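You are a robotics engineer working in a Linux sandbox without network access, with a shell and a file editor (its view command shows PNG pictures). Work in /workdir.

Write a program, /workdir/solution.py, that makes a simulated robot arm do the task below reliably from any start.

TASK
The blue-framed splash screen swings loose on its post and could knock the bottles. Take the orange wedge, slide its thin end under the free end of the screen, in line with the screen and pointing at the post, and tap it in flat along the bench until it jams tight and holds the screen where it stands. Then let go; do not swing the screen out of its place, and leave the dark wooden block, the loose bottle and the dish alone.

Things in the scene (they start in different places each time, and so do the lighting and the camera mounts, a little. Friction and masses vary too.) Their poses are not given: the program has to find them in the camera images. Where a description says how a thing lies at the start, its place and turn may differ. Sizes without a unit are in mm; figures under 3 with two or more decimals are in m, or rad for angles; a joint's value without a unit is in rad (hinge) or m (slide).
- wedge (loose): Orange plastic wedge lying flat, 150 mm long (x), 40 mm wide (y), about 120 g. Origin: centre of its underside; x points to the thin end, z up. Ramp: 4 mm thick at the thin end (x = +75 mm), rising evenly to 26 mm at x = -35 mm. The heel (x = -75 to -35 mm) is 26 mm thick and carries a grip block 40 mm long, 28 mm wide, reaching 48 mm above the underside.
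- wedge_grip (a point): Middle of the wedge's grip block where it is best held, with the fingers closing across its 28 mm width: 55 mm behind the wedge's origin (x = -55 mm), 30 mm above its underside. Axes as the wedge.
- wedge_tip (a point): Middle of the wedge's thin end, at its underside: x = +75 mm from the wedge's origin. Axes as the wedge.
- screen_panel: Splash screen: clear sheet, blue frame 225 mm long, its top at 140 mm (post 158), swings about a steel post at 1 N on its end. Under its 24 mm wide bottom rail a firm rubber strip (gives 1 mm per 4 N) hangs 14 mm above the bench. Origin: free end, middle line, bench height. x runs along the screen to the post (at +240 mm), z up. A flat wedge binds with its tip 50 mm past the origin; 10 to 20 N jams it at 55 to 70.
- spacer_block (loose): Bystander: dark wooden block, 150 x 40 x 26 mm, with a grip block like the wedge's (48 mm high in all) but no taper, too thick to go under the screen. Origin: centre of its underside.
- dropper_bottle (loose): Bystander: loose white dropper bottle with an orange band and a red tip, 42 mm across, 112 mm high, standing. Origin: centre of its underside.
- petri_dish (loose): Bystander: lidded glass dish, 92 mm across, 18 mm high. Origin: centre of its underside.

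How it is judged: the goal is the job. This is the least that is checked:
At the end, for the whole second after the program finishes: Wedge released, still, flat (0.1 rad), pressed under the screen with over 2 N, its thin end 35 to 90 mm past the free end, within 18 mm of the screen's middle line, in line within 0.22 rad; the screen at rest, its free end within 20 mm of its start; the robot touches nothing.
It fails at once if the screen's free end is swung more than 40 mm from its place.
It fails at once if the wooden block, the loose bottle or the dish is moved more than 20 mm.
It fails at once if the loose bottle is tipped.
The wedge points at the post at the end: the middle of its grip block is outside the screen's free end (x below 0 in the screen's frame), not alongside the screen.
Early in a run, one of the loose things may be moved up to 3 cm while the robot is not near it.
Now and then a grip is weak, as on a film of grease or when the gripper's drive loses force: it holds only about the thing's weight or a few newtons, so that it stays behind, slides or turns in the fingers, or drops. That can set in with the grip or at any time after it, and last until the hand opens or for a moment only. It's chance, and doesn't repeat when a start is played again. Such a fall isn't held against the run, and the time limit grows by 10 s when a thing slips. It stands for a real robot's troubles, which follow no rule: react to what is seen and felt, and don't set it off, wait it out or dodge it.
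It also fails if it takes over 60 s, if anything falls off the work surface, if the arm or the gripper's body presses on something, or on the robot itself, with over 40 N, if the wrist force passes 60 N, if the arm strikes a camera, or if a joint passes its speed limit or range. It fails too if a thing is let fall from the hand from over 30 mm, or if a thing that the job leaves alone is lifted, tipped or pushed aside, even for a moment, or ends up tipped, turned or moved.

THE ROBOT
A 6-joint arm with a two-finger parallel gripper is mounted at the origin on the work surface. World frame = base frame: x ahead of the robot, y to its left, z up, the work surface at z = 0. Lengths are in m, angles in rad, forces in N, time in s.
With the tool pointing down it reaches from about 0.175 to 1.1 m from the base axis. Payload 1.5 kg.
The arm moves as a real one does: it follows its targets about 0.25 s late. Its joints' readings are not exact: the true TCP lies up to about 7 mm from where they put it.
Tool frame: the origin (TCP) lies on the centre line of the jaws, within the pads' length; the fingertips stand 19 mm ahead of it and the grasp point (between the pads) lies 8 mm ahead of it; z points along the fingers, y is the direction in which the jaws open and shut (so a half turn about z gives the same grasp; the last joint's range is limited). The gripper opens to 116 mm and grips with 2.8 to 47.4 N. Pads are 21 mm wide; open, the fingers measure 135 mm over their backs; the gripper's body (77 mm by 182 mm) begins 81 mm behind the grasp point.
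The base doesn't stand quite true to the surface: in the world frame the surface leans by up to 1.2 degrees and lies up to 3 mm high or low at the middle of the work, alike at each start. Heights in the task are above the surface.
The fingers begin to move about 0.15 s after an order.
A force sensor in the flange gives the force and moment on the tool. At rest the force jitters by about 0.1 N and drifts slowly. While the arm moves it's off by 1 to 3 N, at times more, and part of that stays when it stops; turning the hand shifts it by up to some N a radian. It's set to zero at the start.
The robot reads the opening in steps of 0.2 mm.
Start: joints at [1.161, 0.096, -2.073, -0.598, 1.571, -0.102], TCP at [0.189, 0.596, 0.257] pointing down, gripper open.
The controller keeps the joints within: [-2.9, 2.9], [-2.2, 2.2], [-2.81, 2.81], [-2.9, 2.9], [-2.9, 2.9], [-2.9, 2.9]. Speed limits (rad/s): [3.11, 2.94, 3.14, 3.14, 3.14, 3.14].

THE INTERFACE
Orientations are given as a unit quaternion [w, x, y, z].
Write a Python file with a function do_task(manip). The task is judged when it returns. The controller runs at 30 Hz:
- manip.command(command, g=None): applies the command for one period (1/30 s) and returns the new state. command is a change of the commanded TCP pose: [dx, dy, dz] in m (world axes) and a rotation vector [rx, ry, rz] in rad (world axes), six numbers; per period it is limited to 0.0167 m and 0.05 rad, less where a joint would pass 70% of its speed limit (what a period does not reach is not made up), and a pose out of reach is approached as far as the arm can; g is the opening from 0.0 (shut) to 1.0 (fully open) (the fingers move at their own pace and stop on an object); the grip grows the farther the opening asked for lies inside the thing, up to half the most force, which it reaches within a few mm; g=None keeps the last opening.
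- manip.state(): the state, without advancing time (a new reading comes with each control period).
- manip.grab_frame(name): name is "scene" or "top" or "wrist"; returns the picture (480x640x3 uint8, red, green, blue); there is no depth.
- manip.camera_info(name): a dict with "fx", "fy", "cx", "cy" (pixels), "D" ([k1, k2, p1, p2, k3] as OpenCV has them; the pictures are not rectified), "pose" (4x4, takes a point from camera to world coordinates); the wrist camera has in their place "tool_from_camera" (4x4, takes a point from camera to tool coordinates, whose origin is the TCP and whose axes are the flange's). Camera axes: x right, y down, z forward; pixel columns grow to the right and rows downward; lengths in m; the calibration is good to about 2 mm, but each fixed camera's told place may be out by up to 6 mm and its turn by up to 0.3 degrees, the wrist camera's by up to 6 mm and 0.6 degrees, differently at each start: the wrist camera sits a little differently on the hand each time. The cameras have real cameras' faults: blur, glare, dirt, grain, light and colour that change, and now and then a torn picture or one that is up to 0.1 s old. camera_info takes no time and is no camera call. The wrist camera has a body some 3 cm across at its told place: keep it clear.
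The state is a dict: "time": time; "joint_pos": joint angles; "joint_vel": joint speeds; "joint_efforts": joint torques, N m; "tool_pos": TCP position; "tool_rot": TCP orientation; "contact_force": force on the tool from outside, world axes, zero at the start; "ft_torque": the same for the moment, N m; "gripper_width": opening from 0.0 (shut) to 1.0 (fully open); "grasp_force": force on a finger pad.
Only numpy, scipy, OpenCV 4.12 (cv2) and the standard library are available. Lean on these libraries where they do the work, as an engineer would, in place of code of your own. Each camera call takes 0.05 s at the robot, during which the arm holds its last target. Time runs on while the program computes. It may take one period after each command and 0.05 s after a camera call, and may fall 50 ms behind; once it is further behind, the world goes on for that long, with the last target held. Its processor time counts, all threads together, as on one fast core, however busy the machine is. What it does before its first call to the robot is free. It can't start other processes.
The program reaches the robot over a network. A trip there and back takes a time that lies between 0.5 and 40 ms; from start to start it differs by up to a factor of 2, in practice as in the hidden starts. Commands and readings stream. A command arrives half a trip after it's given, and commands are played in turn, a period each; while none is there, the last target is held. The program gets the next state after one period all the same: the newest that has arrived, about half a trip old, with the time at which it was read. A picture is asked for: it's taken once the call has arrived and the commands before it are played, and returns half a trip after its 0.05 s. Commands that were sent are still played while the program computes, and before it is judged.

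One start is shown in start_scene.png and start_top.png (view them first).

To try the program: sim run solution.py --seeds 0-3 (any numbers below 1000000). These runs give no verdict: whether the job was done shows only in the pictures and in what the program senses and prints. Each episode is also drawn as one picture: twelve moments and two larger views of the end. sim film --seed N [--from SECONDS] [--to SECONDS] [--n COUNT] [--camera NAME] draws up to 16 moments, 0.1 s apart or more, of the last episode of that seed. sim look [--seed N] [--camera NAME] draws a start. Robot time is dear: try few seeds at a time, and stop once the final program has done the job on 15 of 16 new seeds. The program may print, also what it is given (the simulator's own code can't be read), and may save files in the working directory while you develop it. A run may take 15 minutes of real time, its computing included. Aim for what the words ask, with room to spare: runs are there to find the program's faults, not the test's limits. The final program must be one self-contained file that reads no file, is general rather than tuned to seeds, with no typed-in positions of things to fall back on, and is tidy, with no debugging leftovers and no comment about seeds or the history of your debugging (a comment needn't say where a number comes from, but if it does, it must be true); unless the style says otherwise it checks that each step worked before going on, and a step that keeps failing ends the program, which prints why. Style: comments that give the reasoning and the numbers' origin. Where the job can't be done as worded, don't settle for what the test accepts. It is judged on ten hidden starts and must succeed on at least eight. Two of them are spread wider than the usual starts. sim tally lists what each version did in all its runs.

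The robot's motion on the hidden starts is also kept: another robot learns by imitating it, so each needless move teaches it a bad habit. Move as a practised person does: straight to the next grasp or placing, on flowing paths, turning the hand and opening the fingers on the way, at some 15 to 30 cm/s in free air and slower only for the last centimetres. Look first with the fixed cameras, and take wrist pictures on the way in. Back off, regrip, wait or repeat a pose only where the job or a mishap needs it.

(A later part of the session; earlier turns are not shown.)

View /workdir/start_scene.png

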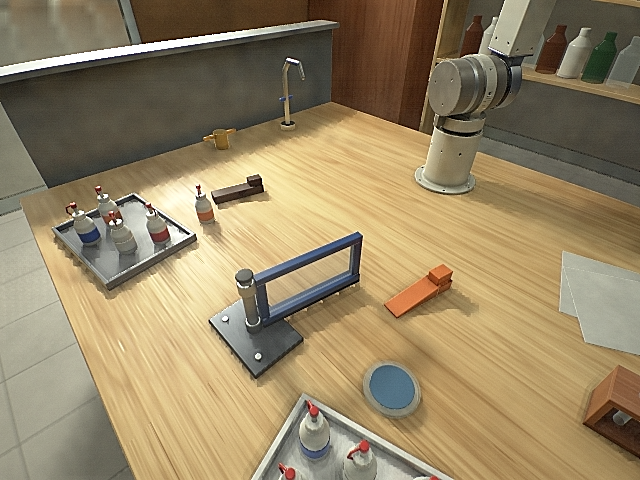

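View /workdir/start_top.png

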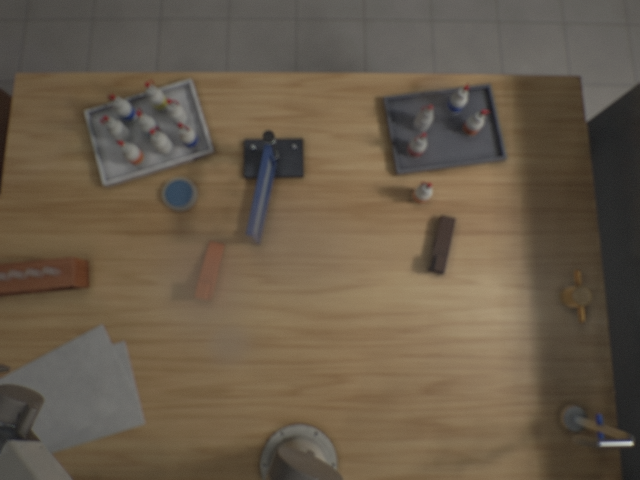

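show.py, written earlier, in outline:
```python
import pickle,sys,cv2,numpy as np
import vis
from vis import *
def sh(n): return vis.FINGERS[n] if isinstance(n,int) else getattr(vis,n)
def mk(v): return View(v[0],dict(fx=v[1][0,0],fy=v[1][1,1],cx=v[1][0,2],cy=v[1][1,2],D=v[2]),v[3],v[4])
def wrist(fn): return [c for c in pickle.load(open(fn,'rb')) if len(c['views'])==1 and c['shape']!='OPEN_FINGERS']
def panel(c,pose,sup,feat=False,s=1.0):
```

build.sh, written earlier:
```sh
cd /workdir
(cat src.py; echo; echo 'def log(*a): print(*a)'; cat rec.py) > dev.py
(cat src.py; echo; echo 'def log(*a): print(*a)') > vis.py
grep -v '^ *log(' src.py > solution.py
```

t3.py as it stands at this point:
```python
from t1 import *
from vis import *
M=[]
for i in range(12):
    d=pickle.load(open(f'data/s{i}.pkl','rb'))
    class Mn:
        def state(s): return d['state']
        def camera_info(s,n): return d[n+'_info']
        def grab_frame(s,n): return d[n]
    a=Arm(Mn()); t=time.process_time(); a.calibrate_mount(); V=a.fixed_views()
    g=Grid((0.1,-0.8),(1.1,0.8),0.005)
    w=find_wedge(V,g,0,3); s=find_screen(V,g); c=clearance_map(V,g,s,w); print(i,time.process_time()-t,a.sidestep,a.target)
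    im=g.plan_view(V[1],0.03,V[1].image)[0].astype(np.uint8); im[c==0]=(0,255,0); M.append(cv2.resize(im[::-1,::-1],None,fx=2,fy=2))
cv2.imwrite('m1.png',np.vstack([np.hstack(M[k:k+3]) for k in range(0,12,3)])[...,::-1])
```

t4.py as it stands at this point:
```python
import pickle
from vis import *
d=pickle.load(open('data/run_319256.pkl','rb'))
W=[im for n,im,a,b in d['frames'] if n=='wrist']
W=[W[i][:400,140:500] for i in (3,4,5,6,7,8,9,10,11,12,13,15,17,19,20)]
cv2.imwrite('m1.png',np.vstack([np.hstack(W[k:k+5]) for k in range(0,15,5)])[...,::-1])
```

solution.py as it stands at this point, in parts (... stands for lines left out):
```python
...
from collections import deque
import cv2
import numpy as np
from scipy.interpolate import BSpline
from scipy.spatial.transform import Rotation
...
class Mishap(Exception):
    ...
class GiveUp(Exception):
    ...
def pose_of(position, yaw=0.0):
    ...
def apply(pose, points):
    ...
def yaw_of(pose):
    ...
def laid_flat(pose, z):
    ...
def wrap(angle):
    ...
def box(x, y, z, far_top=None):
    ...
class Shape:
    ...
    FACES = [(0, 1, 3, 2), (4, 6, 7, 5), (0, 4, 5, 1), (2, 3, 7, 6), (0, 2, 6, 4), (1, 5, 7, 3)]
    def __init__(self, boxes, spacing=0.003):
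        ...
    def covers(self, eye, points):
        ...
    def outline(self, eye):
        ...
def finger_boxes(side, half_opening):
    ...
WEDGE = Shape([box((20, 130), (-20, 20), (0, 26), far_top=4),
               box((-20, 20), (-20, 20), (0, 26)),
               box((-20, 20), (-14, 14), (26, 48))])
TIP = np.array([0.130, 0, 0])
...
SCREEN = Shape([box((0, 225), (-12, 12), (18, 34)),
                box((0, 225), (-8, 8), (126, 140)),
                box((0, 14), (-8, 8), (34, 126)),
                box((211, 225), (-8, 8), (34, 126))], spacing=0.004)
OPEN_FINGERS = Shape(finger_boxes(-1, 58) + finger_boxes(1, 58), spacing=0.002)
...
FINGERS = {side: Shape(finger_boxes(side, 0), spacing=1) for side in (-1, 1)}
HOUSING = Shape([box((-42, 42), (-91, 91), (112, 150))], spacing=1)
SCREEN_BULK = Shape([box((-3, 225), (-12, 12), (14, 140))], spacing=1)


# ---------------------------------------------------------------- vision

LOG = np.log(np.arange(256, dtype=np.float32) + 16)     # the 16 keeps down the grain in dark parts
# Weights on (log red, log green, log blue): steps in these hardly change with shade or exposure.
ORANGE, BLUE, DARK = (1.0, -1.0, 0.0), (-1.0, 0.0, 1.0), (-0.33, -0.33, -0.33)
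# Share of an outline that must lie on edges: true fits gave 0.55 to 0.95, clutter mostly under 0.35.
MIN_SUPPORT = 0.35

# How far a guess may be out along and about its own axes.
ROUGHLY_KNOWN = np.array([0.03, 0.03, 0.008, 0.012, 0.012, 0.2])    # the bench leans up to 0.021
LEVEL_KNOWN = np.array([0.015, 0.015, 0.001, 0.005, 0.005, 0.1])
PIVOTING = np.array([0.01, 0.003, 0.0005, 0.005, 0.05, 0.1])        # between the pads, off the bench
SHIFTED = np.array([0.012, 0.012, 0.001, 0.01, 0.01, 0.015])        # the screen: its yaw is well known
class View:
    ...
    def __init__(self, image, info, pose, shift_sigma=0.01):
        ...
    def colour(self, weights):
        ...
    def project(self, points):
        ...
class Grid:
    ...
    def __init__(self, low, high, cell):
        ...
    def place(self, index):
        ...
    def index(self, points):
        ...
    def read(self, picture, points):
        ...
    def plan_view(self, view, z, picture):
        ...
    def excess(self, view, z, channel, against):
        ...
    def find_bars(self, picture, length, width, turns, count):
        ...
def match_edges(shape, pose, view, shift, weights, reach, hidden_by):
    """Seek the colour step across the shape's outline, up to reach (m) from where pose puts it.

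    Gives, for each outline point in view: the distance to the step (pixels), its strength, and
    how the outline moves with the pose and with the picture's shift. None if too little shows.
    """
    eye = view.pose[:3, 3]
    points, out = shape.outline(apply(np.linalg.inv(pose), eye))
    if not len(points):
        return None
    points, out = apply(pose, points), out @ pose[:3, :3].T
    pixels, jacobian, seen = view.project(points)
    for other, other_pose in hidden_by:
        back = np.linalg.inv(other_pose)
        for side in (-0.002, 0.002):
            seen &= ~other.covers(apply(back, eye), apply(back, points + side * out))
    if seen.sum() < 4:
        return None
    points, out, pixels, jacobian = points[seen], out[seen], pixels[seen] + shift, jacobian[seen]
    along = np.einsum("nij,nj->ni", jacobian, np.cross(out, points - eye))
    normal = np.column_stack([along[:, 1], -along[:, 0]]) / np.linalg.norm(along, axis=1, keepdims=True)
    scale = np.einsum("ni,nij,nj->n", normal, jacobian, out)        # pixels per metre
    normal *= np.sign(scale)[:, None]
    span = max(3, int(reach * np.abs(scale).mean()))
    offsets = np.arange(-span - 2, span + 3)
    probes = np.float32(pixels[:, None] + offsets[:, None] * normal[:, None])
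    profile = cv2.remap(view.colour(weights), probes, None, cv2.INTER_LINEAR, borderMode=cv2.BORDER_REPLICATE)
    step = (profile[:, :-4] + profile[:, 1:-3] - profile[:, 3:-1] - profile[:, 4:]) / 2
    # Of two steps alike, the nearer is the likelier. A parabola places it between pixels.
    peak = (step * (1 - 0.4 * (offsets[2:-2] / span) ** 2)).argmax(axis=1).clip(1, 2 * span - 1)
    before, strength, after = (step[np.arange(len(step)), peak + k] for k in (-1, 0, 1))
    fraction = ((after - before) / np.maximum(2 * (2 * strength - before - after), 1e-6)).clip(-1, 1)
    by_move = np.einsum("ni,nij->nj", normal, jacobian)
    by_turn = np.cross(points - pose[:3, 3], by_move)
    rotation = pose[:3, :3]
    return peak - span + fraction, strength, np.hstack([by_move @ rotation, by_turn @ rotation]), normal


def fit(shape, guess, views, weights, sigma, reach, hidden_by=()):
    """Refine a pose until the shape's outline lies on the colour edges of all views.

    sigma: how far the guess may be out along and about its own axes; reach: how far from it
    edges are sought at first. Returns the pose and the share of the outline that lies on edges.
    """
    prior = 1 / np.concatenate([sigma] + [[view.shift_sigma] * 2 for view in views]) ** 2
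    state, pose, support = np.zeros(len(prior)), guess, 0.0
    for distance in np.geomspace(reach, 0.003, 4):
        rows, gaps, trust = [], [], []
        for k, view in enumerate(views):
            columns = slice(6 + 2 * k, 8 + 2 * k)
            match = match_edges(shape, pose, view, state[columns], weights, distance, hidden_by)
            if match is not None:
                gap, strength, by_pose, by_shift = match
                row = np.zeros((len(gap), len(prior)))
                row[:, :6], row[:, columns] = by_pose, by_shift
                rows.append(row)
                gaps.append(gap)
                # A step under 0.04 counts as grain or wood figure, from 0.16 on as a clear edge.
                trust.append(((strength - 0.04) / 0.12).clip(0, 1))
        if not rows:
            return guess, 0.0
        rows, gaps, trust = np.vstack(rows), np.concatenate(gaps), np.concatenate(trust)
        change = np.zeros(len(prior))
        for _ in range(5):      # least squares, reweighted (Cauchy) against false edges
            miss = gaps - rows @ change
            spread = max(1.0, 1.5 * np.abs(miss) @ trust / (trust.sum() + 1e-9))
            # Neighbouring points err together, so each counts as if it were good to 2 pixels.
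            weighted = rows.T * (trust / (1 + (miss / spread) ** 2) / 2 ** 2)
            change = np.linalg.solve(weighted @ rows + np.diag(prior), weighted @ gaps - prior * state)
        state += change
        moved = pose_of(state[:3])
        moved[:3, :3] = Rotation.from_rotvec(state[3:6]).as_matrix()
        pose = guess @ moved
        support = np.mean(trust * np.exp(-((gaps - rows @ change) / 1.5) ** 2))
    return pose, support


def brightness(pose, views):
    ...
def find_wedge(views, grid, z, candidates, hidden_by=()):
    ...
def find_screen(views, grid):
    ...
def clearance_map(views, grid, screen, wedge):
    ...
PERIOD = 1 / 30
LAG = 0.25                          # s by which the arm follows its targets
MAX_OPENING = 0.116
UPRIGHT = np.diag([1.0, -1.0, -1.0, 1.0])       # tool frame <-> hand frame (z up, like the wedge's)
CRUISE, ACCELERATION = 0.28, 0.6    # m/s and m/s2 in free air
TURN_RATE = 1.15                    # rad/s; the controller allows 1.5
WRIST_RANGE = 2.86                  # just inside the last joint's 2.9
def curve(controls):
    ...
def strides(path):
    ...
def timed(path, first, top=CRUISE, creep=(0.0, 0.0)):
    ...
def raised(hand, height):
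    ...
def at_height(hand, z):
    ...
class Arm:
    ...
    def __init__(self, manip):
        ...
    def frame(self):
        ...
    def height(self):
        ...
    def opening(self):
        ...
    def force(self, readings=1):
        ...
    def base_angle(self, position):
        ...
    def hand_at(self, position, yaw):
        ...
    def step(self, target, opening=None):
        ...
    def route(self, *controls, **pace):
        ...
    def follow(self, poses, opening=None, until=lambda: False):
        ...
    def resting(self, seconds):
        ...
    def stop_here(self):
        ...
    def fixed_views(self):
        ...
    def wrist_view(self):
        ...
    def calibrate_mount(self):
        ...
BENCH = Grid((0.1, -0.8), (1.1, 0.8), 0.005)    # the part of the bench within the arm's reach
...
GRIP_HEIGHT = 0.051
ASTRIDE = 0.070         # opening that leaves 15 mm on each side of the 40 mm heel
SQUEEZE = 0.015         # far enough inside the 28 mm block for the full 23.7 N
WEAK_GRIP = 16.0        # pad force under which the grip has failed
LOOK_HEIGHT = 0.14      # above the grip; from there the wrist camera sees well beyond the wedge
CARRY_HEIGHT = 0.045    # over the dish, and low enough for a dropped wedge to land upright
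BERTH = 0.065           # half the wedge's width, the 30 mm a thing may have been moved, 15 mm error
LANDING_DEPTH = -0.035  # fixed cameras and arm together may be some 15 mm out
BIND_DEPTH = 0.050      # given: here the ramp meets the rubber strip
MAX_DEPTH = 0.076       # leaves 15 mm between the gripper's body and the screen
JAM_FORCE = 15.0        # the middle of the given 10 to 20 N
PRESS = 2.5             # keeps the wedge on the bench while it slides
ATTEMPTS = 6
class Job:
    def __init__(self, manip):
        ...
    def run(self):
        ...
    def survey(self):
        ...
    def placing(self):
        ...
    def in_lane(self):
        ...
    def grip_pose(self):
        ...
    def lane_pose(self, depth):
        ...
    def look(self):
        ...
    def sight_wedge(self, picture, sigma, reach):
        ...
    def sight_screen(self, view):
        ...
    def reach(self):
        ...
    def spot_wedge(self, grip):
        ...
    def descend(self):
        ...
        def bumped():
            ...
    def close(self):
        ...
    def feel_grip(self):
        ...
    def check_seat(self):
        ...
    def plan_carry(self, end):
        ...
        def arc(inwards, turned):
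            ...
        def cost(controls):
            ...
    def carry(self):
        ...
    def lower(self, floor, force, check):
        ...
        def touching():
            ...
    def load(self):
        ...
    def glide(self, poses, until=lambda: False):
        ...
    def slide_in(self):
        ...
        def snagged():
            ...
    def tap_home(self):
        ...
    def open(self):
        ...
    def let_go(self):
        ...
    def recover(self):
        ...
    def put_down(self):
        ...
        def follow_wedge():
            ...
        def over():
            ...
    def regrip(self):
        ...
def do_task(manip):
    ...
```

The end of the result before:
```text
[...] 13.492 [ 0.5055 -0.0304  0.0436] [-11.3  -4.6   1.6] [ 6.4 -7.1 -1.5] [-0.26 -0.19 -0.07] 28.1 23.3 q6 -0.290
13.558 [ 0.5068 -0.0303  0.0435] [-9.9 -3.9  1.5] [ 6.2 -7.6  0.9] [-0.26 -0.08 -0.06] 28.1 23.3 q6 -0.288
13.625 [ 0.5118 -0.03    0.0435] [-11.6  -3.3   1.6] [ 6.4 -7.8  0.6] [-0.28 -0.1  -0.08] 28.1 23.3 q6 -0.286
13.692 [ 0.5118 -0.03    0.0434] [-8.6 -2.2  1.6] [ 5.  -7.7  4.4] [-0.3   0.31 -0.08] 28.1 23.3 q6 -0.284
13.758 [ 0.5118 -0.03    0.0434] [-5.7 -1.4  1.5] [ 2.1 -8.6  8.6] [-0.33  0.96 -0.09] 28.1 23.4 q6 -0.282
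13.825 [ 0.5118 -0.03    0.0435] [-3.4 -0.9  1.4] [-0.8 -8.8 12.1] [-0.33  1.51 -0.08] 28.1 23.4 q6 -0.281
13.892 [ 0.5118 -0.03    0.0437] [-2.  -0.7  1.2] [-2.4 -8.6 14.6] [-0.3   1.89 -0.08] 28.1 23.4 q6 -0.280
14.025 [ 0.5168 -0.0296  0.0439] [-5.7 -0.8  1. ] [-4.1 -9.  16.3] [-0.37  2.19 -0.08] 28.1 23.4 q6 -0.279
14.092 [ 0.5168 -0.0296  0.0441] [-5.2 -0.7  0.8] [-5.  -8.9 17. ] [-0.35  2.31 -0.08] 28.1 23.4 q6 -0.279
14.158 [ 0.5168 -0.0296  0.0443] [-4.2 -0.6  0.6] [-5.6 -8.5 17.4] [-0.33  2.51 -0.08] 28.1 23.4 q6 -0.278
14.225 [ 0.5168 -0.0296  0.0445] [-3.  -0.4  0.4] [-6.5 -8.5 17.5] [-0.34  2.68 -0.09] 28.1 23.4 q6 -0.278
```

```bash
cd /workdir; cat > fk.py <<'E'
import pickle,glob,numpy as np
from scipy.optimize import least_squares
np.set_printoptions(precision=4,suppress=True,linewidth=200)
S=[s for f in glob.glob('data/run_*') for c,g,s in pickle.load(open(f,'rb'))['steps']]
q=np.array([s['joint_pos'] for s in S]); p=np.array([s['tool_pos'] for s in S])
rho=p[:,0]*np.cos(q[:,0])+p[:,1]*np.sin(q[:,0]); print(q.min(0),q.max(0))
a=q[:,1]; b=q[:,1]-q[:,2]; c=b+q[:,3]
print('c',c.min(),c.max(), (b-q[:,3]).min(),(b-q[:,3]).max())
def f(x): 
    r=x[0]+x[1]*np.sin(a)+x[2]*np.sin(b)+x[5]*np.cos(b); z=x[3]+x[1]*np.cos(a)+x[2]*np.cos(b)-x[5]*np.sin(b)
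    return np.r_[r-rho,z-p[:,2]]
r=least_squares(f,[0,.5,.5,0,0,0]); print(r.x,np.abs(r.fun).max(),r.fun.std())
x=r.x
for lim in (2.81,2.79):
  d=np.hypot(x[1]+x[2]*np.cos(lim)-x[5]*np.sin(lim), x[2]*np.sin(lim)+x[5]*np.cos(lim))
  for z in (.04,.05,.07,.09,.12,.15,.2,.25): print(lim,d,z,np.hypot(x[0]+np.sqrt(max(0,d*d-(z-x[3])**2)),.0639))
E
python3 fk.py
```

```text
[-0.9129 -0.6594 -2.8021 -1.333   1.5701 -2.8597] [ 1.1605  0.5833 -1.9549 -0.4142  1.5756  0.2378]
c 1.556019616038139 1.5835297834888675 2.388580535921 4.225253042894929
[ 0.1685  0.4721  0.494   0.0656  0.     -0.0002] 0.0031125044188473616 0.000946775287409898
2.81 0.16111994950218014 0.04 0.3337207499819544
2.81 0.16111994950218014 0.05 0.3349852038569916
2.81 0.16111994950218014 0.07 0.33566630996241725
2.81 0.16111994950218014 0.09 0.3338981202979238
2.81 0.16111994950218014 0.12 0.3264336715511296
2.81 0.16111994950218014 0.15 0.3123059508882324
2.81 0.16111994950218014 0.2 0.26510858451161157
2.81 0.16111994950218014 0.25 0.1801802759088004
2.79 0.1705546052981358 0.04 0.3430979258858502
2.79 0.1705546052981358 0.05 0.34429251618894835
2.79 0.1705546052981358 0.07 0.34493641353435406
2.79 0.1705546052981358 0.09 0.34326543386587877
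2.79 0.1705546052981358 0.12 0.33623449842136366
2.79 0.1705546052981358 0.15 0.32304527219427565
2.79 0.1705546052981358 0.2 0.28080668093698213
2.79 0.1705546052981358 0.25 0.1801802759088004
```

```bash
cd /workdir; python3 - <<'E'
s=open('src.py').read()
a=s.index("    span = max(3, int(reach"); b=s.index("    # Of two steps alike")
s=s[:a]+'''    # A step is the difference of the means over 2 mm, at least 2 pixels, on its two sides.
    span, side = (max(least, round(length * np.median(np.abs(scale)))) for length, least in ((reach, 3), (0.002, 2)))
    offsets = np.arange(-span - side, span + side + 1)
    probes = np.float32(pixels[:, None] + offsets[:, None] * normal[:, None])
    profile = cv2.remap(view.colour(weights), probes, None, cv2.INTER_LINEAR, borderMode=cv2.BORDER_REPLICATE)
    step = cv2.filter2D(profile, -1, -np.sign(np.arange(-side, side + 1))[None] / side)[:, side:-side]
'''+s[b:]
s=s.replace("offsets[2:-2]","offsets[side:-side]")
s=s.replace('''    return peak - span + fraction, strength, np.hstack([by_move @ rotation, by_turn @ rotation]), normal''','''    by_pose = np.hstack([by_move @ rotation, by_turn @ rotation])
    return (peak - span + fraction) / side, strength, by_pose / side, normal / side''')
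s=s.replace("spread = max(1.0, 1.5 *","spread = max(0.5, 1.5 *").replace("** 2) / 2 ** 2)","** 2))").replace("change) / 1.5) ** 2","change) / 0.75) ** 2")
open('src.py','w').write(s)
E
sh build.sh; cat > t5.py <<'E'
from show import *
vis.log=lambda *a:None
for fn in ('data/fits_315890.pkl','data/fits_335211.pkl'):
  for c in wrist(fn):
    if c['shape']!='WEDGE': continue
    o='%5.1f '%c['t']
    for w in ((1,-1,0),(1,-.6,-.4),(1,-.3,-.7),(1,0,-1)):
        p,s=fit(WEDGE,c['guess'],[mk(c['views'][0])],w,c['sigma'],c['reach'],[(sh(n),q) for n,q in c['hidden']])
        m=np.linalg.inv(c['guess'])@p
        o+='| %5.1f %5.1f %5.1f %6.3f %.2f '%(*m[:3,3]*1000,-m[2,0],s)
    print(o)
  print()
g=BENCH
for i in range(12):
    d=pickle.load(open(f'data/s{i}.pkl','rb')); V=[View(d[n],d[n+'_info'],d[n+'_info']['pose'],2.0) for n in ('scene','top')]
    w0=find_wedge(V,g,0,3); o=''
    for w in ((1,-1,0),(1,-.6,-.4),(1,-.3,-.7),(1,0,-1)):
        r=[fit(WEDGE,q,V,w,ROUGHLY_KNOWN,.02) for q in (laid_flat(w0,0),laid_flat(w0,0)@pose_of([.11,0,0],np.pi))]
        o+='| %.2f %.2f '%(r[0][1],r[1][1])
    print(i,o)
E
python3 t5.py
```

```text
  5.1 |   9.2  -0.2  -5.2 -0.001 0.67 |   9.1  -0.2  -5.3 -0.001 0.71 |   9.0  -0.2  -5.3 -0.001 0.75 |   9.0  -0.2  -5.4 -0.001 0.77 
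  5.1 |  -2.0   0.5  -3.2 -0.002 0.57 |  -2.0   0.5  -3.5 -0.002 0.61 |  -2.0   0.4  -3.7 -0.002 0.64 |  -2.0   0.4  -3.8 -0.002 0.66 
  6.0 |  -0.2  -0.3  -0.0  0.001 0.79 |  -0.2  -0.3   0.1  0.001 0.85 |  -0.2  -0.3   0.1  0.000 0.87 |  -0.3  -0.3   0.1  0.000 0.88 
  6.9 |   0.0  -0.8   0.1 -0.000 0.88 |  -0.0  -0.8   0.1 -0.000 0.92 |  -0.1  -0.8   0.1  0.000 0.92 |  -0.1  -0.8   0.1  0.000 0.92 
  7.7 |   0.3   0.4  -0.0 -0.008 0.95 |   0.3   0.4  -0.0 -0.007 0.95 |   0.2   0.4  -0.0 -0.007 0.95 |   0.2   0.4  -0.0 -0.007 0.95 
  9.3 |  -0.0   0.5  -0.1  0.012 0.88 |  -0.0   0.7  -0.1  0.015 0.86 |  -0.1   0.7  -0.1  0.016 0.85 |  -0.1   0.7  -0.1  0.018 0.84 
 10.8 |   4.9   1.4  -1.1  0.002 0.74 |   4.9   1.4  -1.3  0.002 0.74 |   4.9   1.4  -1.5  0.002 0.74 |   4.9   1.4  -1.6  0.003 0.75 
 12.0 |  -0.0  -1.8   0.1 -0.000 0.75 |  -0.0  -1.8   0.0  0.000 0.74 |  -0.0  -1.8  -0.1  0.000 0.74 |  -0.1  -1.7  -0.1  0.000 0.74 
 13.1 |   0.2  -0.1   0.1 -0.000 0.69 |  -0.1  -0.2  -0.2  0.001 0.72 |  -0.2  -0.1  -0.4  0.001 0.73 |  -0.2  -0.1  -0.5  0.001 0.74 
 13.1 |  -0.0  -0.2   0.1  0.000 0.70 |  -0.3  -0.2  -0.3  0.001 0.73 |  -0.3  -0.2  -0.4  0.001 0.74 |  -0.4  -0.2  -0.4  0.001 0.73 
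 14.2 |  -0.1  -0.3  -0.0  0.000 0.99 |  -0.0  -0.3   0.0  0.000 0.99 |  -0.0  -0.3   0.0  0.000 0.99 |   0.0  -0.3   0.0  0.000 0.99 
 15.7 |  -0.3   0.0  -0.1  0.000 0.69 |  -0.4   0.1  -0.2  0.000 0.81 |  -0.4   0.2  -0.2  0.000 0.87 |  -0.4   0.2  -0.2  0.000 0.88 

  2.7 |   1.8  -0.4  -6.0 -0.000 0.41 |   1.5  -0.5  -6.0 -0.001 0.60 |   1.5  -0.5  -6.0 -0.000 0.70 |   1.5  -0.5  -6.2 -0.000 0.77 
  2.7 |   4.4   1.9  -5.5  0.001 0.40 |   4.5   2.0  -6.6  0.000 0.57 |   4.6   2.0  -6.6  0.000 0.65 |   4.6   2.0  -6.3  0.000 0.71 
  3.7 |  -0.1   0.2  -8.2 -0.002 0.52 |  -0.5   0.3  -7.4 -0.003 0.68 |  -0.6   0.3  -7.2 -0.003 0.77 |  -0.6   0.3  -7.2 -0.003 0.83 
  5.1 |  -1.1  -0.5  -0.1 -0.000 0.55 |  -1.4  -0.6   0.1 -0.001 0.63 |  -1.7  -0.6   0.6 -0.002 0.67 |  -2.0  -0.5   1.2 -0.003 0.71 
  5.9 |   0.7  -0.6  -0.0 -0.000 0.54 |   0.3  -0.7   0.3 -0.001 0.63 |  -0.1  -0.6   1.0 -0.002 0.68 |  -0.3  -0.5   1.3 -0.003 0.72 
  6.7 |  -1.8   0.6   0.1 -0.067 0.75 |  -1.9   0.7   0.1 -0.068 0.91 |  -2.0   0.8   0.1 -0.067 0.94 |  -2.0   0.8   0.1 -0.066 0.95 
  8.6 |  -2.1   1.6   0.1 -0.067 0.69 |  -2.1   1.6   0.0 -0.071 0.77 |  -2.2   1.6   0.0 -0.073 0.82 |  -2.2   1.6   0.0 -0.073 0.85 
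 11.3 |  -5.2   2.4  -0.3  0.001 0.75 |  -5.0   2.3  -0.4  0.001 0.85 |  -5.0   2.3  -0.4  0.001 0.85 |  -5.0   2.2  -0.4  0.001 0.85 
 11.4 |  -5.1   2.2  -0.3  0.001 0.76 |  -5.0   2.2  -0.3  0.001 0.85 |  -5.0   2.2  -0.3  0.001 0.85 |  -4.9   2.2  -0.4  0.001 0.85 
 11.8 |   6.8   1.1  -0.4  0.000 0.74 |   6.9   1.1  -0.5  0.001 0.85 |   6.9   1.1  -0.5  0.001 0.84 |   7.0   1.1  -0.5  0.001 0.84 
 12.7 |  -0.0   2.7  -0.4  0.001 0.70 |   0.1   2.5  -0.4  0.001 0.81 |   0.1   2.5  -0.5  0.001 0.82 |   0.1   2.5  -0.5  0.001 0.82 
 13.1 |  -0.2  -0.2  -0.3  0.001 0.72 |  -0.1  -0.2  -0.3  0.001 0.83 |  -0.0  -0.3  -0.3  0.001 0.84 |   0.0  -0.3  -0.3  0.001 0.84 
 14.0 |  -0.0  -0.9  -0.1  0.000 0.74 |   0.1  -0.9  -0.1  0.000 0.89 |   0.1  -0.9  -0.1  0.000 0.90 |   0.2  -1.0  -0.1  0.000 0.90 
 14.4 |  -0.0  -1.1  -0.1  0.000 0.74 |   0.1  -1.1  -0.1  0.000 0.89 |   0.1  -1.1  -0.1  0.000 0.91 |   0.2  -1.2  -0.1  0.000 0.90 
 15.9 |   1.1   0.4  -0.1 -0.000 0.59 |   1.2   0.4  -0.1 -0.000 0.74 |   1.3   0.4  -0.1 -0.000 0.77 |   1.3   0.4  -0.1 -0.000 0.78 

0 | 0.74 0.49 | 0.83 0.55 | 0.85 0.56 | 0.85 0.56 
1 | 0.74 0.58 | 0.75 0.63 | 0.75 0.66 | 0.74 0.68 
2 | 0.62 0.54 | 0.65 0.57 | 0.66 0.58 | 0.65 0.58 
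3 | 0.92 0.64 | 0.91 0.65 | 0.91 0.64 | 0.90 0.64 
4 | 0.94 0.65 | 0.94 0.65 | 0.94 0.65 | 0.94 0.65 
5 | 0.92 0.68 | 0.92 0.69 | 0.91 0.69 | 0.91 0.69 
6 | 0.81 0.60 | 0.85 0.62 | 0.85 0.62 | 0.85 0.61 
7 | 0.80 0.63 | 0.83 0.66 | 0.84 0.66 | 0.85 0.66 
8 | 0.83 0.53 | 0.88 0.55 | 0.89 0.54 | 0.88 0.54 
9 | 0.68 0.57 | 0.74 0.62 | 0.76 0.63 | 0.77 0.62 
10 | 0.92 0.59 | 0.91 0.60 | 0.91 0.61 | 0.90 0.61 
11 | 0.83 0.61 | 0.86 0.64 | 0.88 0.66 | 0.90 0.68
```

```bash
cd /workdir; sed -i 's/^ORANGE, BLUE, DARK = (1.0, -1.0, 0.0)/ORANGE, BLUE, DARK = (1.0, -0.4, -0.6)/' src.py; sh build.sh; cat > t6.py <<'E'
from show import *
vis.log=lambda *a:None
C=[c for fn in ('data/fits_315890.pkl','data/fits_335211.pkl') for c in wrist(fn) if c['shape']=='SCREEN']
d=pickle.load(open('data/run_319256.pkl','rb'))
class Mn:
    def state(s): return s.s
    def camera_info(s,n): return d['info'][n]
    def grab_frame(s,n): return s.im
m=Mn(); m.s=d['frames'][0][2]; m.im=d['frames'][0][1]; a=Arm(m); a.calibrate_mount()
W=[f for f in d['frames'] if f[0]=='wrist']
for i in (8,9,10,11,13,17):
    m.s=a.state=W[i][3]; m.im=W[i][1]; v,f,_=a.wrist_view()
    C.append(dict(t=i,shape='SCREEN',guess=pose_of([.6975,-.069,-.002],-.03),views=[(v.image,v.matrix,v.distortion,v.pose,.01)],hidden=[]))
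rng=np.random.default_rng(0)
for w,sg in (((-1,0,1),.01),((-1,0,.5),.01),((-1,0,.5),.004),((-1,0,.2),.004),((-1,0,0),.004)):
  print(w,sg);P=[]
  for c in C:
    v=mk(c['views'][0]); R=[]
    for dx in (-.012,0,.012):
      for dy in (-.012,0,.012):
        p,s=fit(SCREEN,c['guess']@pose_of([dx,dy,0]),[v],w,np.array([.012,.012,.001,sg,sg,.01]),.018)
        q=np.linalg.inv(c['guess'])@p; R.append((q[0,3]*1000,q[1,3]*1000,s))
    print('%5.1f'%c['t'],' | '.join('%5.1f %4.1f %.2f'%r for r in R))
E
python3 t6.py
```

```text
(-1, 0, 1) 0.01
 13.1 -12.0 -30.1 0.16 |   1.6  0.5 0.57 |  -0.1  0.8 0.64 |  22.4 -12.3 0.11 |  11.1 -0.4 0.39 |  19.9  0.9 0.20 |  23.8 -0.9 0.54 |  19.8  0.8 0.19 |  20.2  1.3 0.21
 13.1 -15.8 -30.5 0.22 |   9.3 -0.4 0.53 |   9.1 -0.5 0.54 |   0.0 -31.0 0.17 |   8.9 -0.5 0.54 |   9.6 -0.3 0.53 |  24.4 -0.0 0.24 |   9.1 -0.5 0.55 |  10.9 -0.3 0.46
 15.7 -15.7  1.0 0.97 | -15.7  1.1 0.97 | -15.7  1.1 0.97 | -15.5  1.0 0.96 |   0.0  0.9 0.80 | -15.5  1.1 0.97 |  12.0  0.7 0.81 |  12.0  0.5 0.76 |  12.0  0.8 0.81
 13.1  -8.0 -29.4 0.23 |   1.4  2.2 0.85 |   1.7  2.5 0.80 |   1.6  2.1 0.85 |   1.6  2.2 0.85 |   1.6  2.3 0.86 |   1.7  2.1 0.85 |   1.7  2.2 0.86 |   1.7  2.3 0.86
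 15.9  26.4 -0.7 0.58 |  -1.6  0.4 0.87 | -12.0 -4.1 0.57 |  -1.4  0.3 0.87 |  -1.4 -0.1 0.83 |  -1.3 -4.7 0.66 |  -1.2  0.3 0.86 |  -1.2 -0.1 0.83 |  -1.1 -4.7 0.66
  8.0  -0.1 -0.4 0.93 |  -0.1 -0.4 0.92 |  -0.1 -0.3 0.90 |  -0.0 -0.4 0.94 |  -0.0 -0.4 0.94 |  -0.0 -0.3 0.94 |   0.1 -0.4 0.94 |   0.1 -0.3 0.94 |   0.1 -0.3 0.94
  9.0   0.4 -0.6 0.92 |   0.4 -0.6 0.91 |   0.4 -0.5 0.93 |   0.5 -0.6 0.93 |   0.5 -0.5 0.93 |   0.5 -0.5 0.94 |   0.6 -0.6 0.93 |   0.6 -0.5 0.94 |   0.6 -0.5 0.94
 10.0   0.4 -1.0 0.89 |   0.5 -0.8 0.86 | -21.1 33.6 0.23 |   0.6 -1.0 0.81 |   0.7 -0.9 0.80 |  21.5 24.0 0.24 |  20.5  2.0 0.40 |   2.6 -0.9 0.56 |  21.7  2.2 0.61
 11.0   3.7 -0.6 0.59 |   4.5 -0.3 0.56 |  12.4 24.0 0.22 |   4.5 -0.4 0.57 |   4.5 -0.3 0.56 |  22.2 32.7 0.15 |   4.8 -0.3 0.55 |   5.0 -0.1 0.54 |  43.8 24.0 0.42
 13.0   3.2 -1.9 0.69 |   4.3 -1.9 0.93 | -18.3 33.4 0.22 |   3.3 -1.9 0.85 |   4.3 -1.9 0.93 |   5.3 33.0 0.19 |   3.2 -2.0 0.72 |   4.0 -1.9 0.91 |  32.2 23.8 0.23
 17.0   1.8 -2.0 0.99 |   0.9 -1.7 0.99 | -11.6 24.1 0.33 |   1.1 -1.9 0.99 |   1.1 -1.7 0.99 |   1.1 -1.6 0.99 |   1.4 -1.9 0.99 |   1.4 -1.7 0.99 |  11.7 33.0 0.16
(-1, 0, 0.5) 0.01
 13.1 -12.0 -31.5 0.17 |  -2.9  0.5 0.55 |  -2.9  0.6 0.54 |   0.0 -31.4 0.16 |   1.8  0.5 0.50 |  19.2  0.1 0.27 |  26.2 -12.4 0.11 |   1.9  0.5 0.50 |  20.5  0.4 0.27
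 13.1 -11.7 -31.8 0.20 |   9.3 -0.2 0.50 |   1.8  0.2 0.51 |   0.0 -31.7 0.17 |  10.3  0.0 0.46 |  11.7  0.2 0.39 |  34.2 -12.0 0.09 |  11.1  0.1 0.44 |  13.6  0.4 0.37
 15.7 -15.7  1.3 0.95 | -15.7  1.3 0.96 | -15.7  1.4 0.96 | -15.5  1.3 0.95 | -15.5  1.3 0.95 | -15.5  1.4 0.96 |  12.0  1.0 0.80 |  12.0  0.8 0.74 |  12.0  1.1 0.80
 13.1   0.2  2.6 0.79 |   0.1  2.6 0.79 |  -0.3 25.4 0.16 |   0.2  2.6 0.79 |   0.2  2.7 0.80 |   0.2  2.7 0.80 |   0.3  2.6 0.79 |   0.3  2.7 0.80 |   0.3  2.8 0.80
 15.9  24.8 -0.4 0.62 |  -1.7 -0.2 0.88 | -12.0 12.0 0.00 |  -1.4  0.4 0.89 |  -1.4 -0.2 0.88 |  -1.4 -0.8 0.82 |  -1.2  0.4 0.89 |  -1.2 -0.2 0.88 |  -1.2 -0.8 0.82
  8.0  -0.8 -0.2 0.92 |  -0.8 -0.2 0.91 |  -0.6 21.7 0.34 |  -0.7 -0.2 0.92 |  -0.7 -0.2 0.92 |  -0.7 -0.1 0.92 |  -0.7 -0.2 0.92 |  -0.7 -0.2 0.92 |  14.3 21.9 0.31
  9.0   0.1 -0.4 0.86 |  -0.1 -0.3 0.87 |   0.1 30.7 0.09 |   0.2 -0.4 0.86 |   0.2 -0.3 0.86 |   0.2 -0.3 0.86 |   0.4 -0.4 0.87 |   0.4 -0.3 0.87 |   0.3 -0.3 0.86
 10.0   0.4 -0.8 0.78 |   0.2 -0.7 0.80 |  -0.6 23.7 0.32 |   0.7 -1.0 0.76 |   0.7 -0.8 0.73 |  -0.5 23.7 0.32 |  21.7 -6.9 0.26 |   2.3 -1.2 0.56 |  35.7 24.3 0.20
 11.0   5.5 -1.3 0.42 |   5.6 -0.5 0.49 |   1.1 24.2 0.35 |   4.5 -0.5 0.54 |   4.0 -0.5 0.57 |   1.2 24.2 0.34 |   4.8 -0.3 0.52 |   4.8 -0.3 0.52 |  12.0 24.2 0.19
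 13.0   3.7 -1.8 0.62 |   4.3 -1.9 0.93 |   3.3 24.3 0.32 |   3.4 -1.9 0.84 |   4.4 -1.9 0.93 |   3.5 24.3 0.32 |   3.4 -2.1 0.70 |   4.0 -1.9 0.90 |  12.0 24.3 0.26
 17.0  12.8 -1.6 0.34 |   0.9 -1.7 0.99 | -21.3 24.7 0.35 |   1.1 -1.9 0.99 |   1.1 -1.7 0.99 |   2.9 24.3 0.49 |  10.5 -1.6 0.31 |   1.4 -1.7 0.99 |   3.5 24.3 0.48
(-1, 0, 0.5) 0.004
 13.1 -12.0 -31.5 0.17 |  -2.6  0.1 0.59 |  -2.5  0.2 0.58 |   0.0 -31.4 0.16 |   3.4 -0.1 0.50 |   4.5 -0.0 0.50 |  25.6 -12.0 0.11 |   3.6 -0.1 0.50 |   5.2  0.0 0.46
 13.1 -12.0 -31.8 0.18 |   6.7 -0.0 0.48 |   4.0 -0.0 0.52 |   0.0 -31.7 0.17 |   6.9  0.0 0.49 |  10.7  0.6 0.36 |  34.2 -12.0 0.09 |   7.8  0.1 0.45 |  12.8  0.7 0.35
 15.7 -15.6  0.8 0.92 | -15.6  0.8 0.92 | -15.6  0.9 0.92 |   0.0  0.6 0.73 | -15.5  0.8 0.92 | -15.5  0.9 0.92 |  12.0  0.5 0.74 |  12.0  0.5 0.74 |  12.0  0.6 0.74
 13.1   0.0  2.2 0.76 |  -0.0  2.2 0.76 |  -0.3 25.4 0.16 |   0.1  2.2 0.76 |   0.1  2.2 0.76 |   0.1  2.2 0.77 |   0.2  2.1 0.76 |   0.2  2.2 0.76 |   0.2  2.2 0.77
 15.9  24.7 -0.7 0.62 |  -1.6 -0.5 0.86 | -12.0 12.0 0.00 |  -1.5 -0.6 0.86 |  -1.5 -0.5 0.86 |  -1.5 -0.5 0.86 |  -1.4 -0.6 0.86 |  -1.4 -0.5 0.86 |  -1.4 -0.5 0.86
  8.0  -0.8 -0.2 0.91 |  -0.8 -0.2 0.91 |  -0.5 21.8 0.30 |  -0.7 -0.2 0.92 |  -0.8 -0.2 0.92 |  -0.8 -0.2 0.92 |  -0.7 -0.2 0.92 |  -0.7 -0.2 0.92 |  14.3 21.9 0.31
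  9.0  -0.1 -0.7 0.83 |  -0.2 -0.7 0.84 |   0.2 32.0 0.22 |   0.0 -0.8 0.83 |   0.0 -0.7 0.83 |  -0.0 -0.7 0.82 |   0.1 -0.8 0.82 |   0.1 -0.8 0.82 |   0.1 -0.7 0.84
 10.0   0.8 -1.2 0.73 |   0.4 -1.0 0.75 |  -0.8 23.7 0.31 |   1.2 -1.5 0.70 |   1.2 -1.4 0.69 |  -0.6 23.7 0.31 |  21.7 -10.2 0.39 |   1.3 -1.4 0.69 |  35.7 24.3 0.20
 11.0   2.3 -1.4 0.59 |   2.3 -1.3 0.58 |   1.1 24.2 0.34 |   2.4 -1.4 0.59 |   2.3 -1.4 0.58 |   1.1 24.2 0.34 |   2.5 -1.4 0.59 |   3.6 -1.1 0.50 |  12.4 24.2 0.17
 13.0   2.7 -1.9 0.66 |   2.4 -1.7 0.68 |   3.4 24.3 0.32 |   2.2 -1.7 0.72 |   2.4 -1.7 0.68 |   3.6 24.3 0.32 |   2.3 -1.7 0.70 |   2.3 -1.7 0.73 |  12.0 24.3 0.26
 17.0  14.5 -1.5 0.37 |   1.1 -1.7 0.99 | -21.4 24.6 0.34 |   1.2 -1.8 0.99 |   1.2 -1.7 0.99 |  -8.3 24.3 0.37 |   1.3 -1.8 0.99 |   1.3 -1.7 0.99 |   3.4 24.3 0.48
(-1, 0, 0.2) 0.004
 13.1   2.0 -31.5 0.24 |  -2.8  0.2 0.63 |  -6.8  1.5 0.33 |   2.5 -31.6 0.24 |   1.5  0.2 0.47 |   1.1  0.3 0.47 |  25.9 -0.6 0.57 |   1.4  0.2 0.47 |   2.6  0.2 0.46
 13.1   2.6 -31.8 0.29 |   4.6  0.1 0.48 |  -4.9  2.3 0.31 |   2.9 -31.8 0.29 |   5.2  0.0 0.45 |  11.9  1.2 0.33 |  33.9 -11.9 0.08 |   5.9  0.2 0.41 |  12.5  1.0 0.35
 15.7 -15.6  1.0 0.77 | -15.6  1.0 0.77 | -15.6  1.1 0.77 |   0.0  0.9 0.56 | -15.5  1.0 0.77 | -15.5  1.1 0.77 |  12.0  0.8 0.49 |  12.0  0.8 0.49 |  12.0  0.9 0.49
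 13.1  -0.4  2.5 0.71 |  -0.4  2.5 0.71 |   1.4 25.8 0.26 |  -0.2  2.5 0.71 |  -0.2  2.5 0.71 |  -0.3  2.6 0.71 |  -0.1  2.5 0.72 |  -0.1  2.5 0.71 |  -0.2  2.5 0.71
 15.9  -1.6 -0.6 0.88 |  -1.6 -0.6 0.88 |  10.5 -0.0 0.53 |  -1.5 -0.6 0.88 |  -1.5 -0.6 0.89 |  -1.5 -0.5 0.89 |  -1.3 -0.6 0.88 |  -1.3 -0.6 0.88 |  -1.3 -0.5 0.88
  8.0  -1.0  0.0 0.91 |  -1.0  0.1 0.91 |  -0.7 21.8 0.39 |  -0.9  0.0 0.91 |  -0.9  0.1 0.91 |  -0.9  0.1 0.91 |  -0.8  0.0 0.91 |  -0.8  0.1 0.91 |  -0.5 21.9 0.39
  9.0  -0.7 -0.3 0.82 |  -0.7 -0.3 0.82 |  -1.6 31.8 0.32 |  -0.6 -0.3 0.81 |  -0.6 -0.3 0.82 |  -0.6 -0.2 0.82 |  -0.3 -0.4 0.81 |  -0.5 -0.3 0.81 |  -0.5 -0.3 0.82
 10.0   0.2 -0.4 0.70 |  -0.0 -0.3 0.71 |  -1.3 23.9 0.46 |   1.5 -1.4 0.66 |   1.4 -1.3 0.66 |  -1.2 24.0 0.46 |  21.7 -10.2 0.40 |   1.6 -1.3 0.66 |  37.2 24.4 0.25
 11.0   2.4 -1.3 0.57 |   2.3 -1.3 0.55 |   1.0 24.4 0.52 |   2.3 -1.4 0.57 |   2.3 -1.3 0.57 |   1.0 24.4 0.51 |   2.4 -1.4 0.58 |   2.8 -1.3 0.55 |  28.3 24.2 0.28
 13.0   2.6 -1.8 0.65 |   2.2 -1.6 0.72 |   3.3 24.5 0.45 |   2.3 -1.7 0.71 |   2.4 -1.7 0.68 |   3.2 24.5 0.45 |   2.3 -1.7 0.71 |   2.3 -1.6 0.72 |  26.5 24.4 0.29
 17.0  13.4 -1.5 0.31 |   1.1 -1.7 0.98 | -21.6 24.6 0.37 |   1.2 -1.7 0.99 |   1.2 -1.7 0.99 |  -5.4 24.5 0.43 |  11.9 -1.5 0.24 |   1.3 -1.7 0.99 |   7.1 24.4 0.33
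(-1, 0, 0) 0.004
 13.1   2.0 -31.7 0.31 |  -3.0  0.3 0.64 |  -7.5  1.4 0.43 |   2.5 -31.7 0.30 |  -2.9  0.3 0.61 |  -2.9  0.3 0.61 |  26.2 -0.5 0.53 |  -1.2  0.4 0.52 |   1.3  0.3 0.47
 13.1   2.5 -31.9 0.39 |  -5.0  0.8 0.46 |  -5.9  4.9 0.32 |   0.2 -20.0 0.26 |   4.7  0.2 0.46 |   7.3  0.4 0.41 |  32.3 -10.8 0.02 |   4.9  0.2 0.45 |  11.4  0.9 0.37
 15.7 -15.7  1.3 0.70 | -15.7  1.3 0.70 | -15.7  1.3 0.70 |   0.0  1.1 0.50 | -15.6  1.3 0.70 | -15.6  1.3 0.70 |  12.0  1.3 0.41 |  12.0  1.3 0.41 |  23.4  1.8 0.27
 13.1  -3.6 -19.2 0.07 |  -0.5  2.7 0.67 |   1.2 26.2 0.33 |  -0.4  2.7 0.70 |  -0.5  2.8 0.70 |  -0.6  2.8 0.69 |  -0.3  2.7 0.70 |  -0.3  2.8 0.70 |  -0.4  2.8 0.70
 15.9  -1.6 -0.7 0.90 |  -1.6 -0.6 0.90 |  -1.6 -0.6 0.90 |  -1.5 -0.7 0.90 |  -1.5 -0.6 0.90 |  -1.5 -0.6 0.90 |  -1.3 -0.7 0.89 |  -1.3 -0.6 0.89 |  -1.3 -0.6 0.89
  8.0  -1.1  0.2 0.88 |  -1.1  0.2 0.89 |  -0.7 21.9 0.40 |  -1.0  0.2 0.89 |  -1.0  0.2 0.89 |  -1.0  0.3 0.89 |  -0.9  0.2 0.89 |  -1.0  0.2 0.89 |  -0.4 21.8 0.40
  9.0  -0.9 -0.1 0.80 |  -1.0  0.1 0.81 |  -2.5 30.8 0.33 |  -0.9  0.0 0.81 |  -0.9  0.1 0.81 |  -0.6  6.7 0.20 |  -0.9  0.0 0.80 |  -0.9  0.1 0.81 |  -0.9  0.1 0.81
 10.0  -1.9 -0.6 0.57 |  -0.1 -0.0 0.71 |  -1.4 24.1 0.52 |   1.6 -1.3 0.66 |   1.6 -1.2 0.66 |  -1.3 24.2 0.51 |  21.7 -10.2 0.41 |   1.7 -1.3 0.66 |  25.6 24.6 0.32
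 11.0   2.2 -1.3 0.56 |   2.3 -1.3 0.55 |   0.9 24.5 0.58 |   2.4 -1.3 0.56 |   2.4 -1.3 0.55 |   1.0 24.4 0.57 |   2.5 -1.3 0.55 |   2.8 -1.3 0.54 |  27.8 24.2 0.33
 13.0   2.7 -1.8 0.66 |   2.3 -1.6 0.67 |   3.1 24.5 0.51 |   2.2 -1.6 0.71 |   2.4 -1.6 0.67 |   3.3 24.6 0.51 |   2.2 -1.6 0.71 |   2.2 -1.6 0.72 |  27.5 24.5 0.38
 17.0 -10.5 -18.6 0.15 |   1.1 -1.6 0.96 | -21.7 24.7 0.38 |   1.2 -1.7 0.96 |   1.2 -1.6 0.96 |  -5.3 24.5 0.44 |  11.9 -1.4 0.23 |   1.3 -1.6 0.96 |   9.6 24.8 0.45
```

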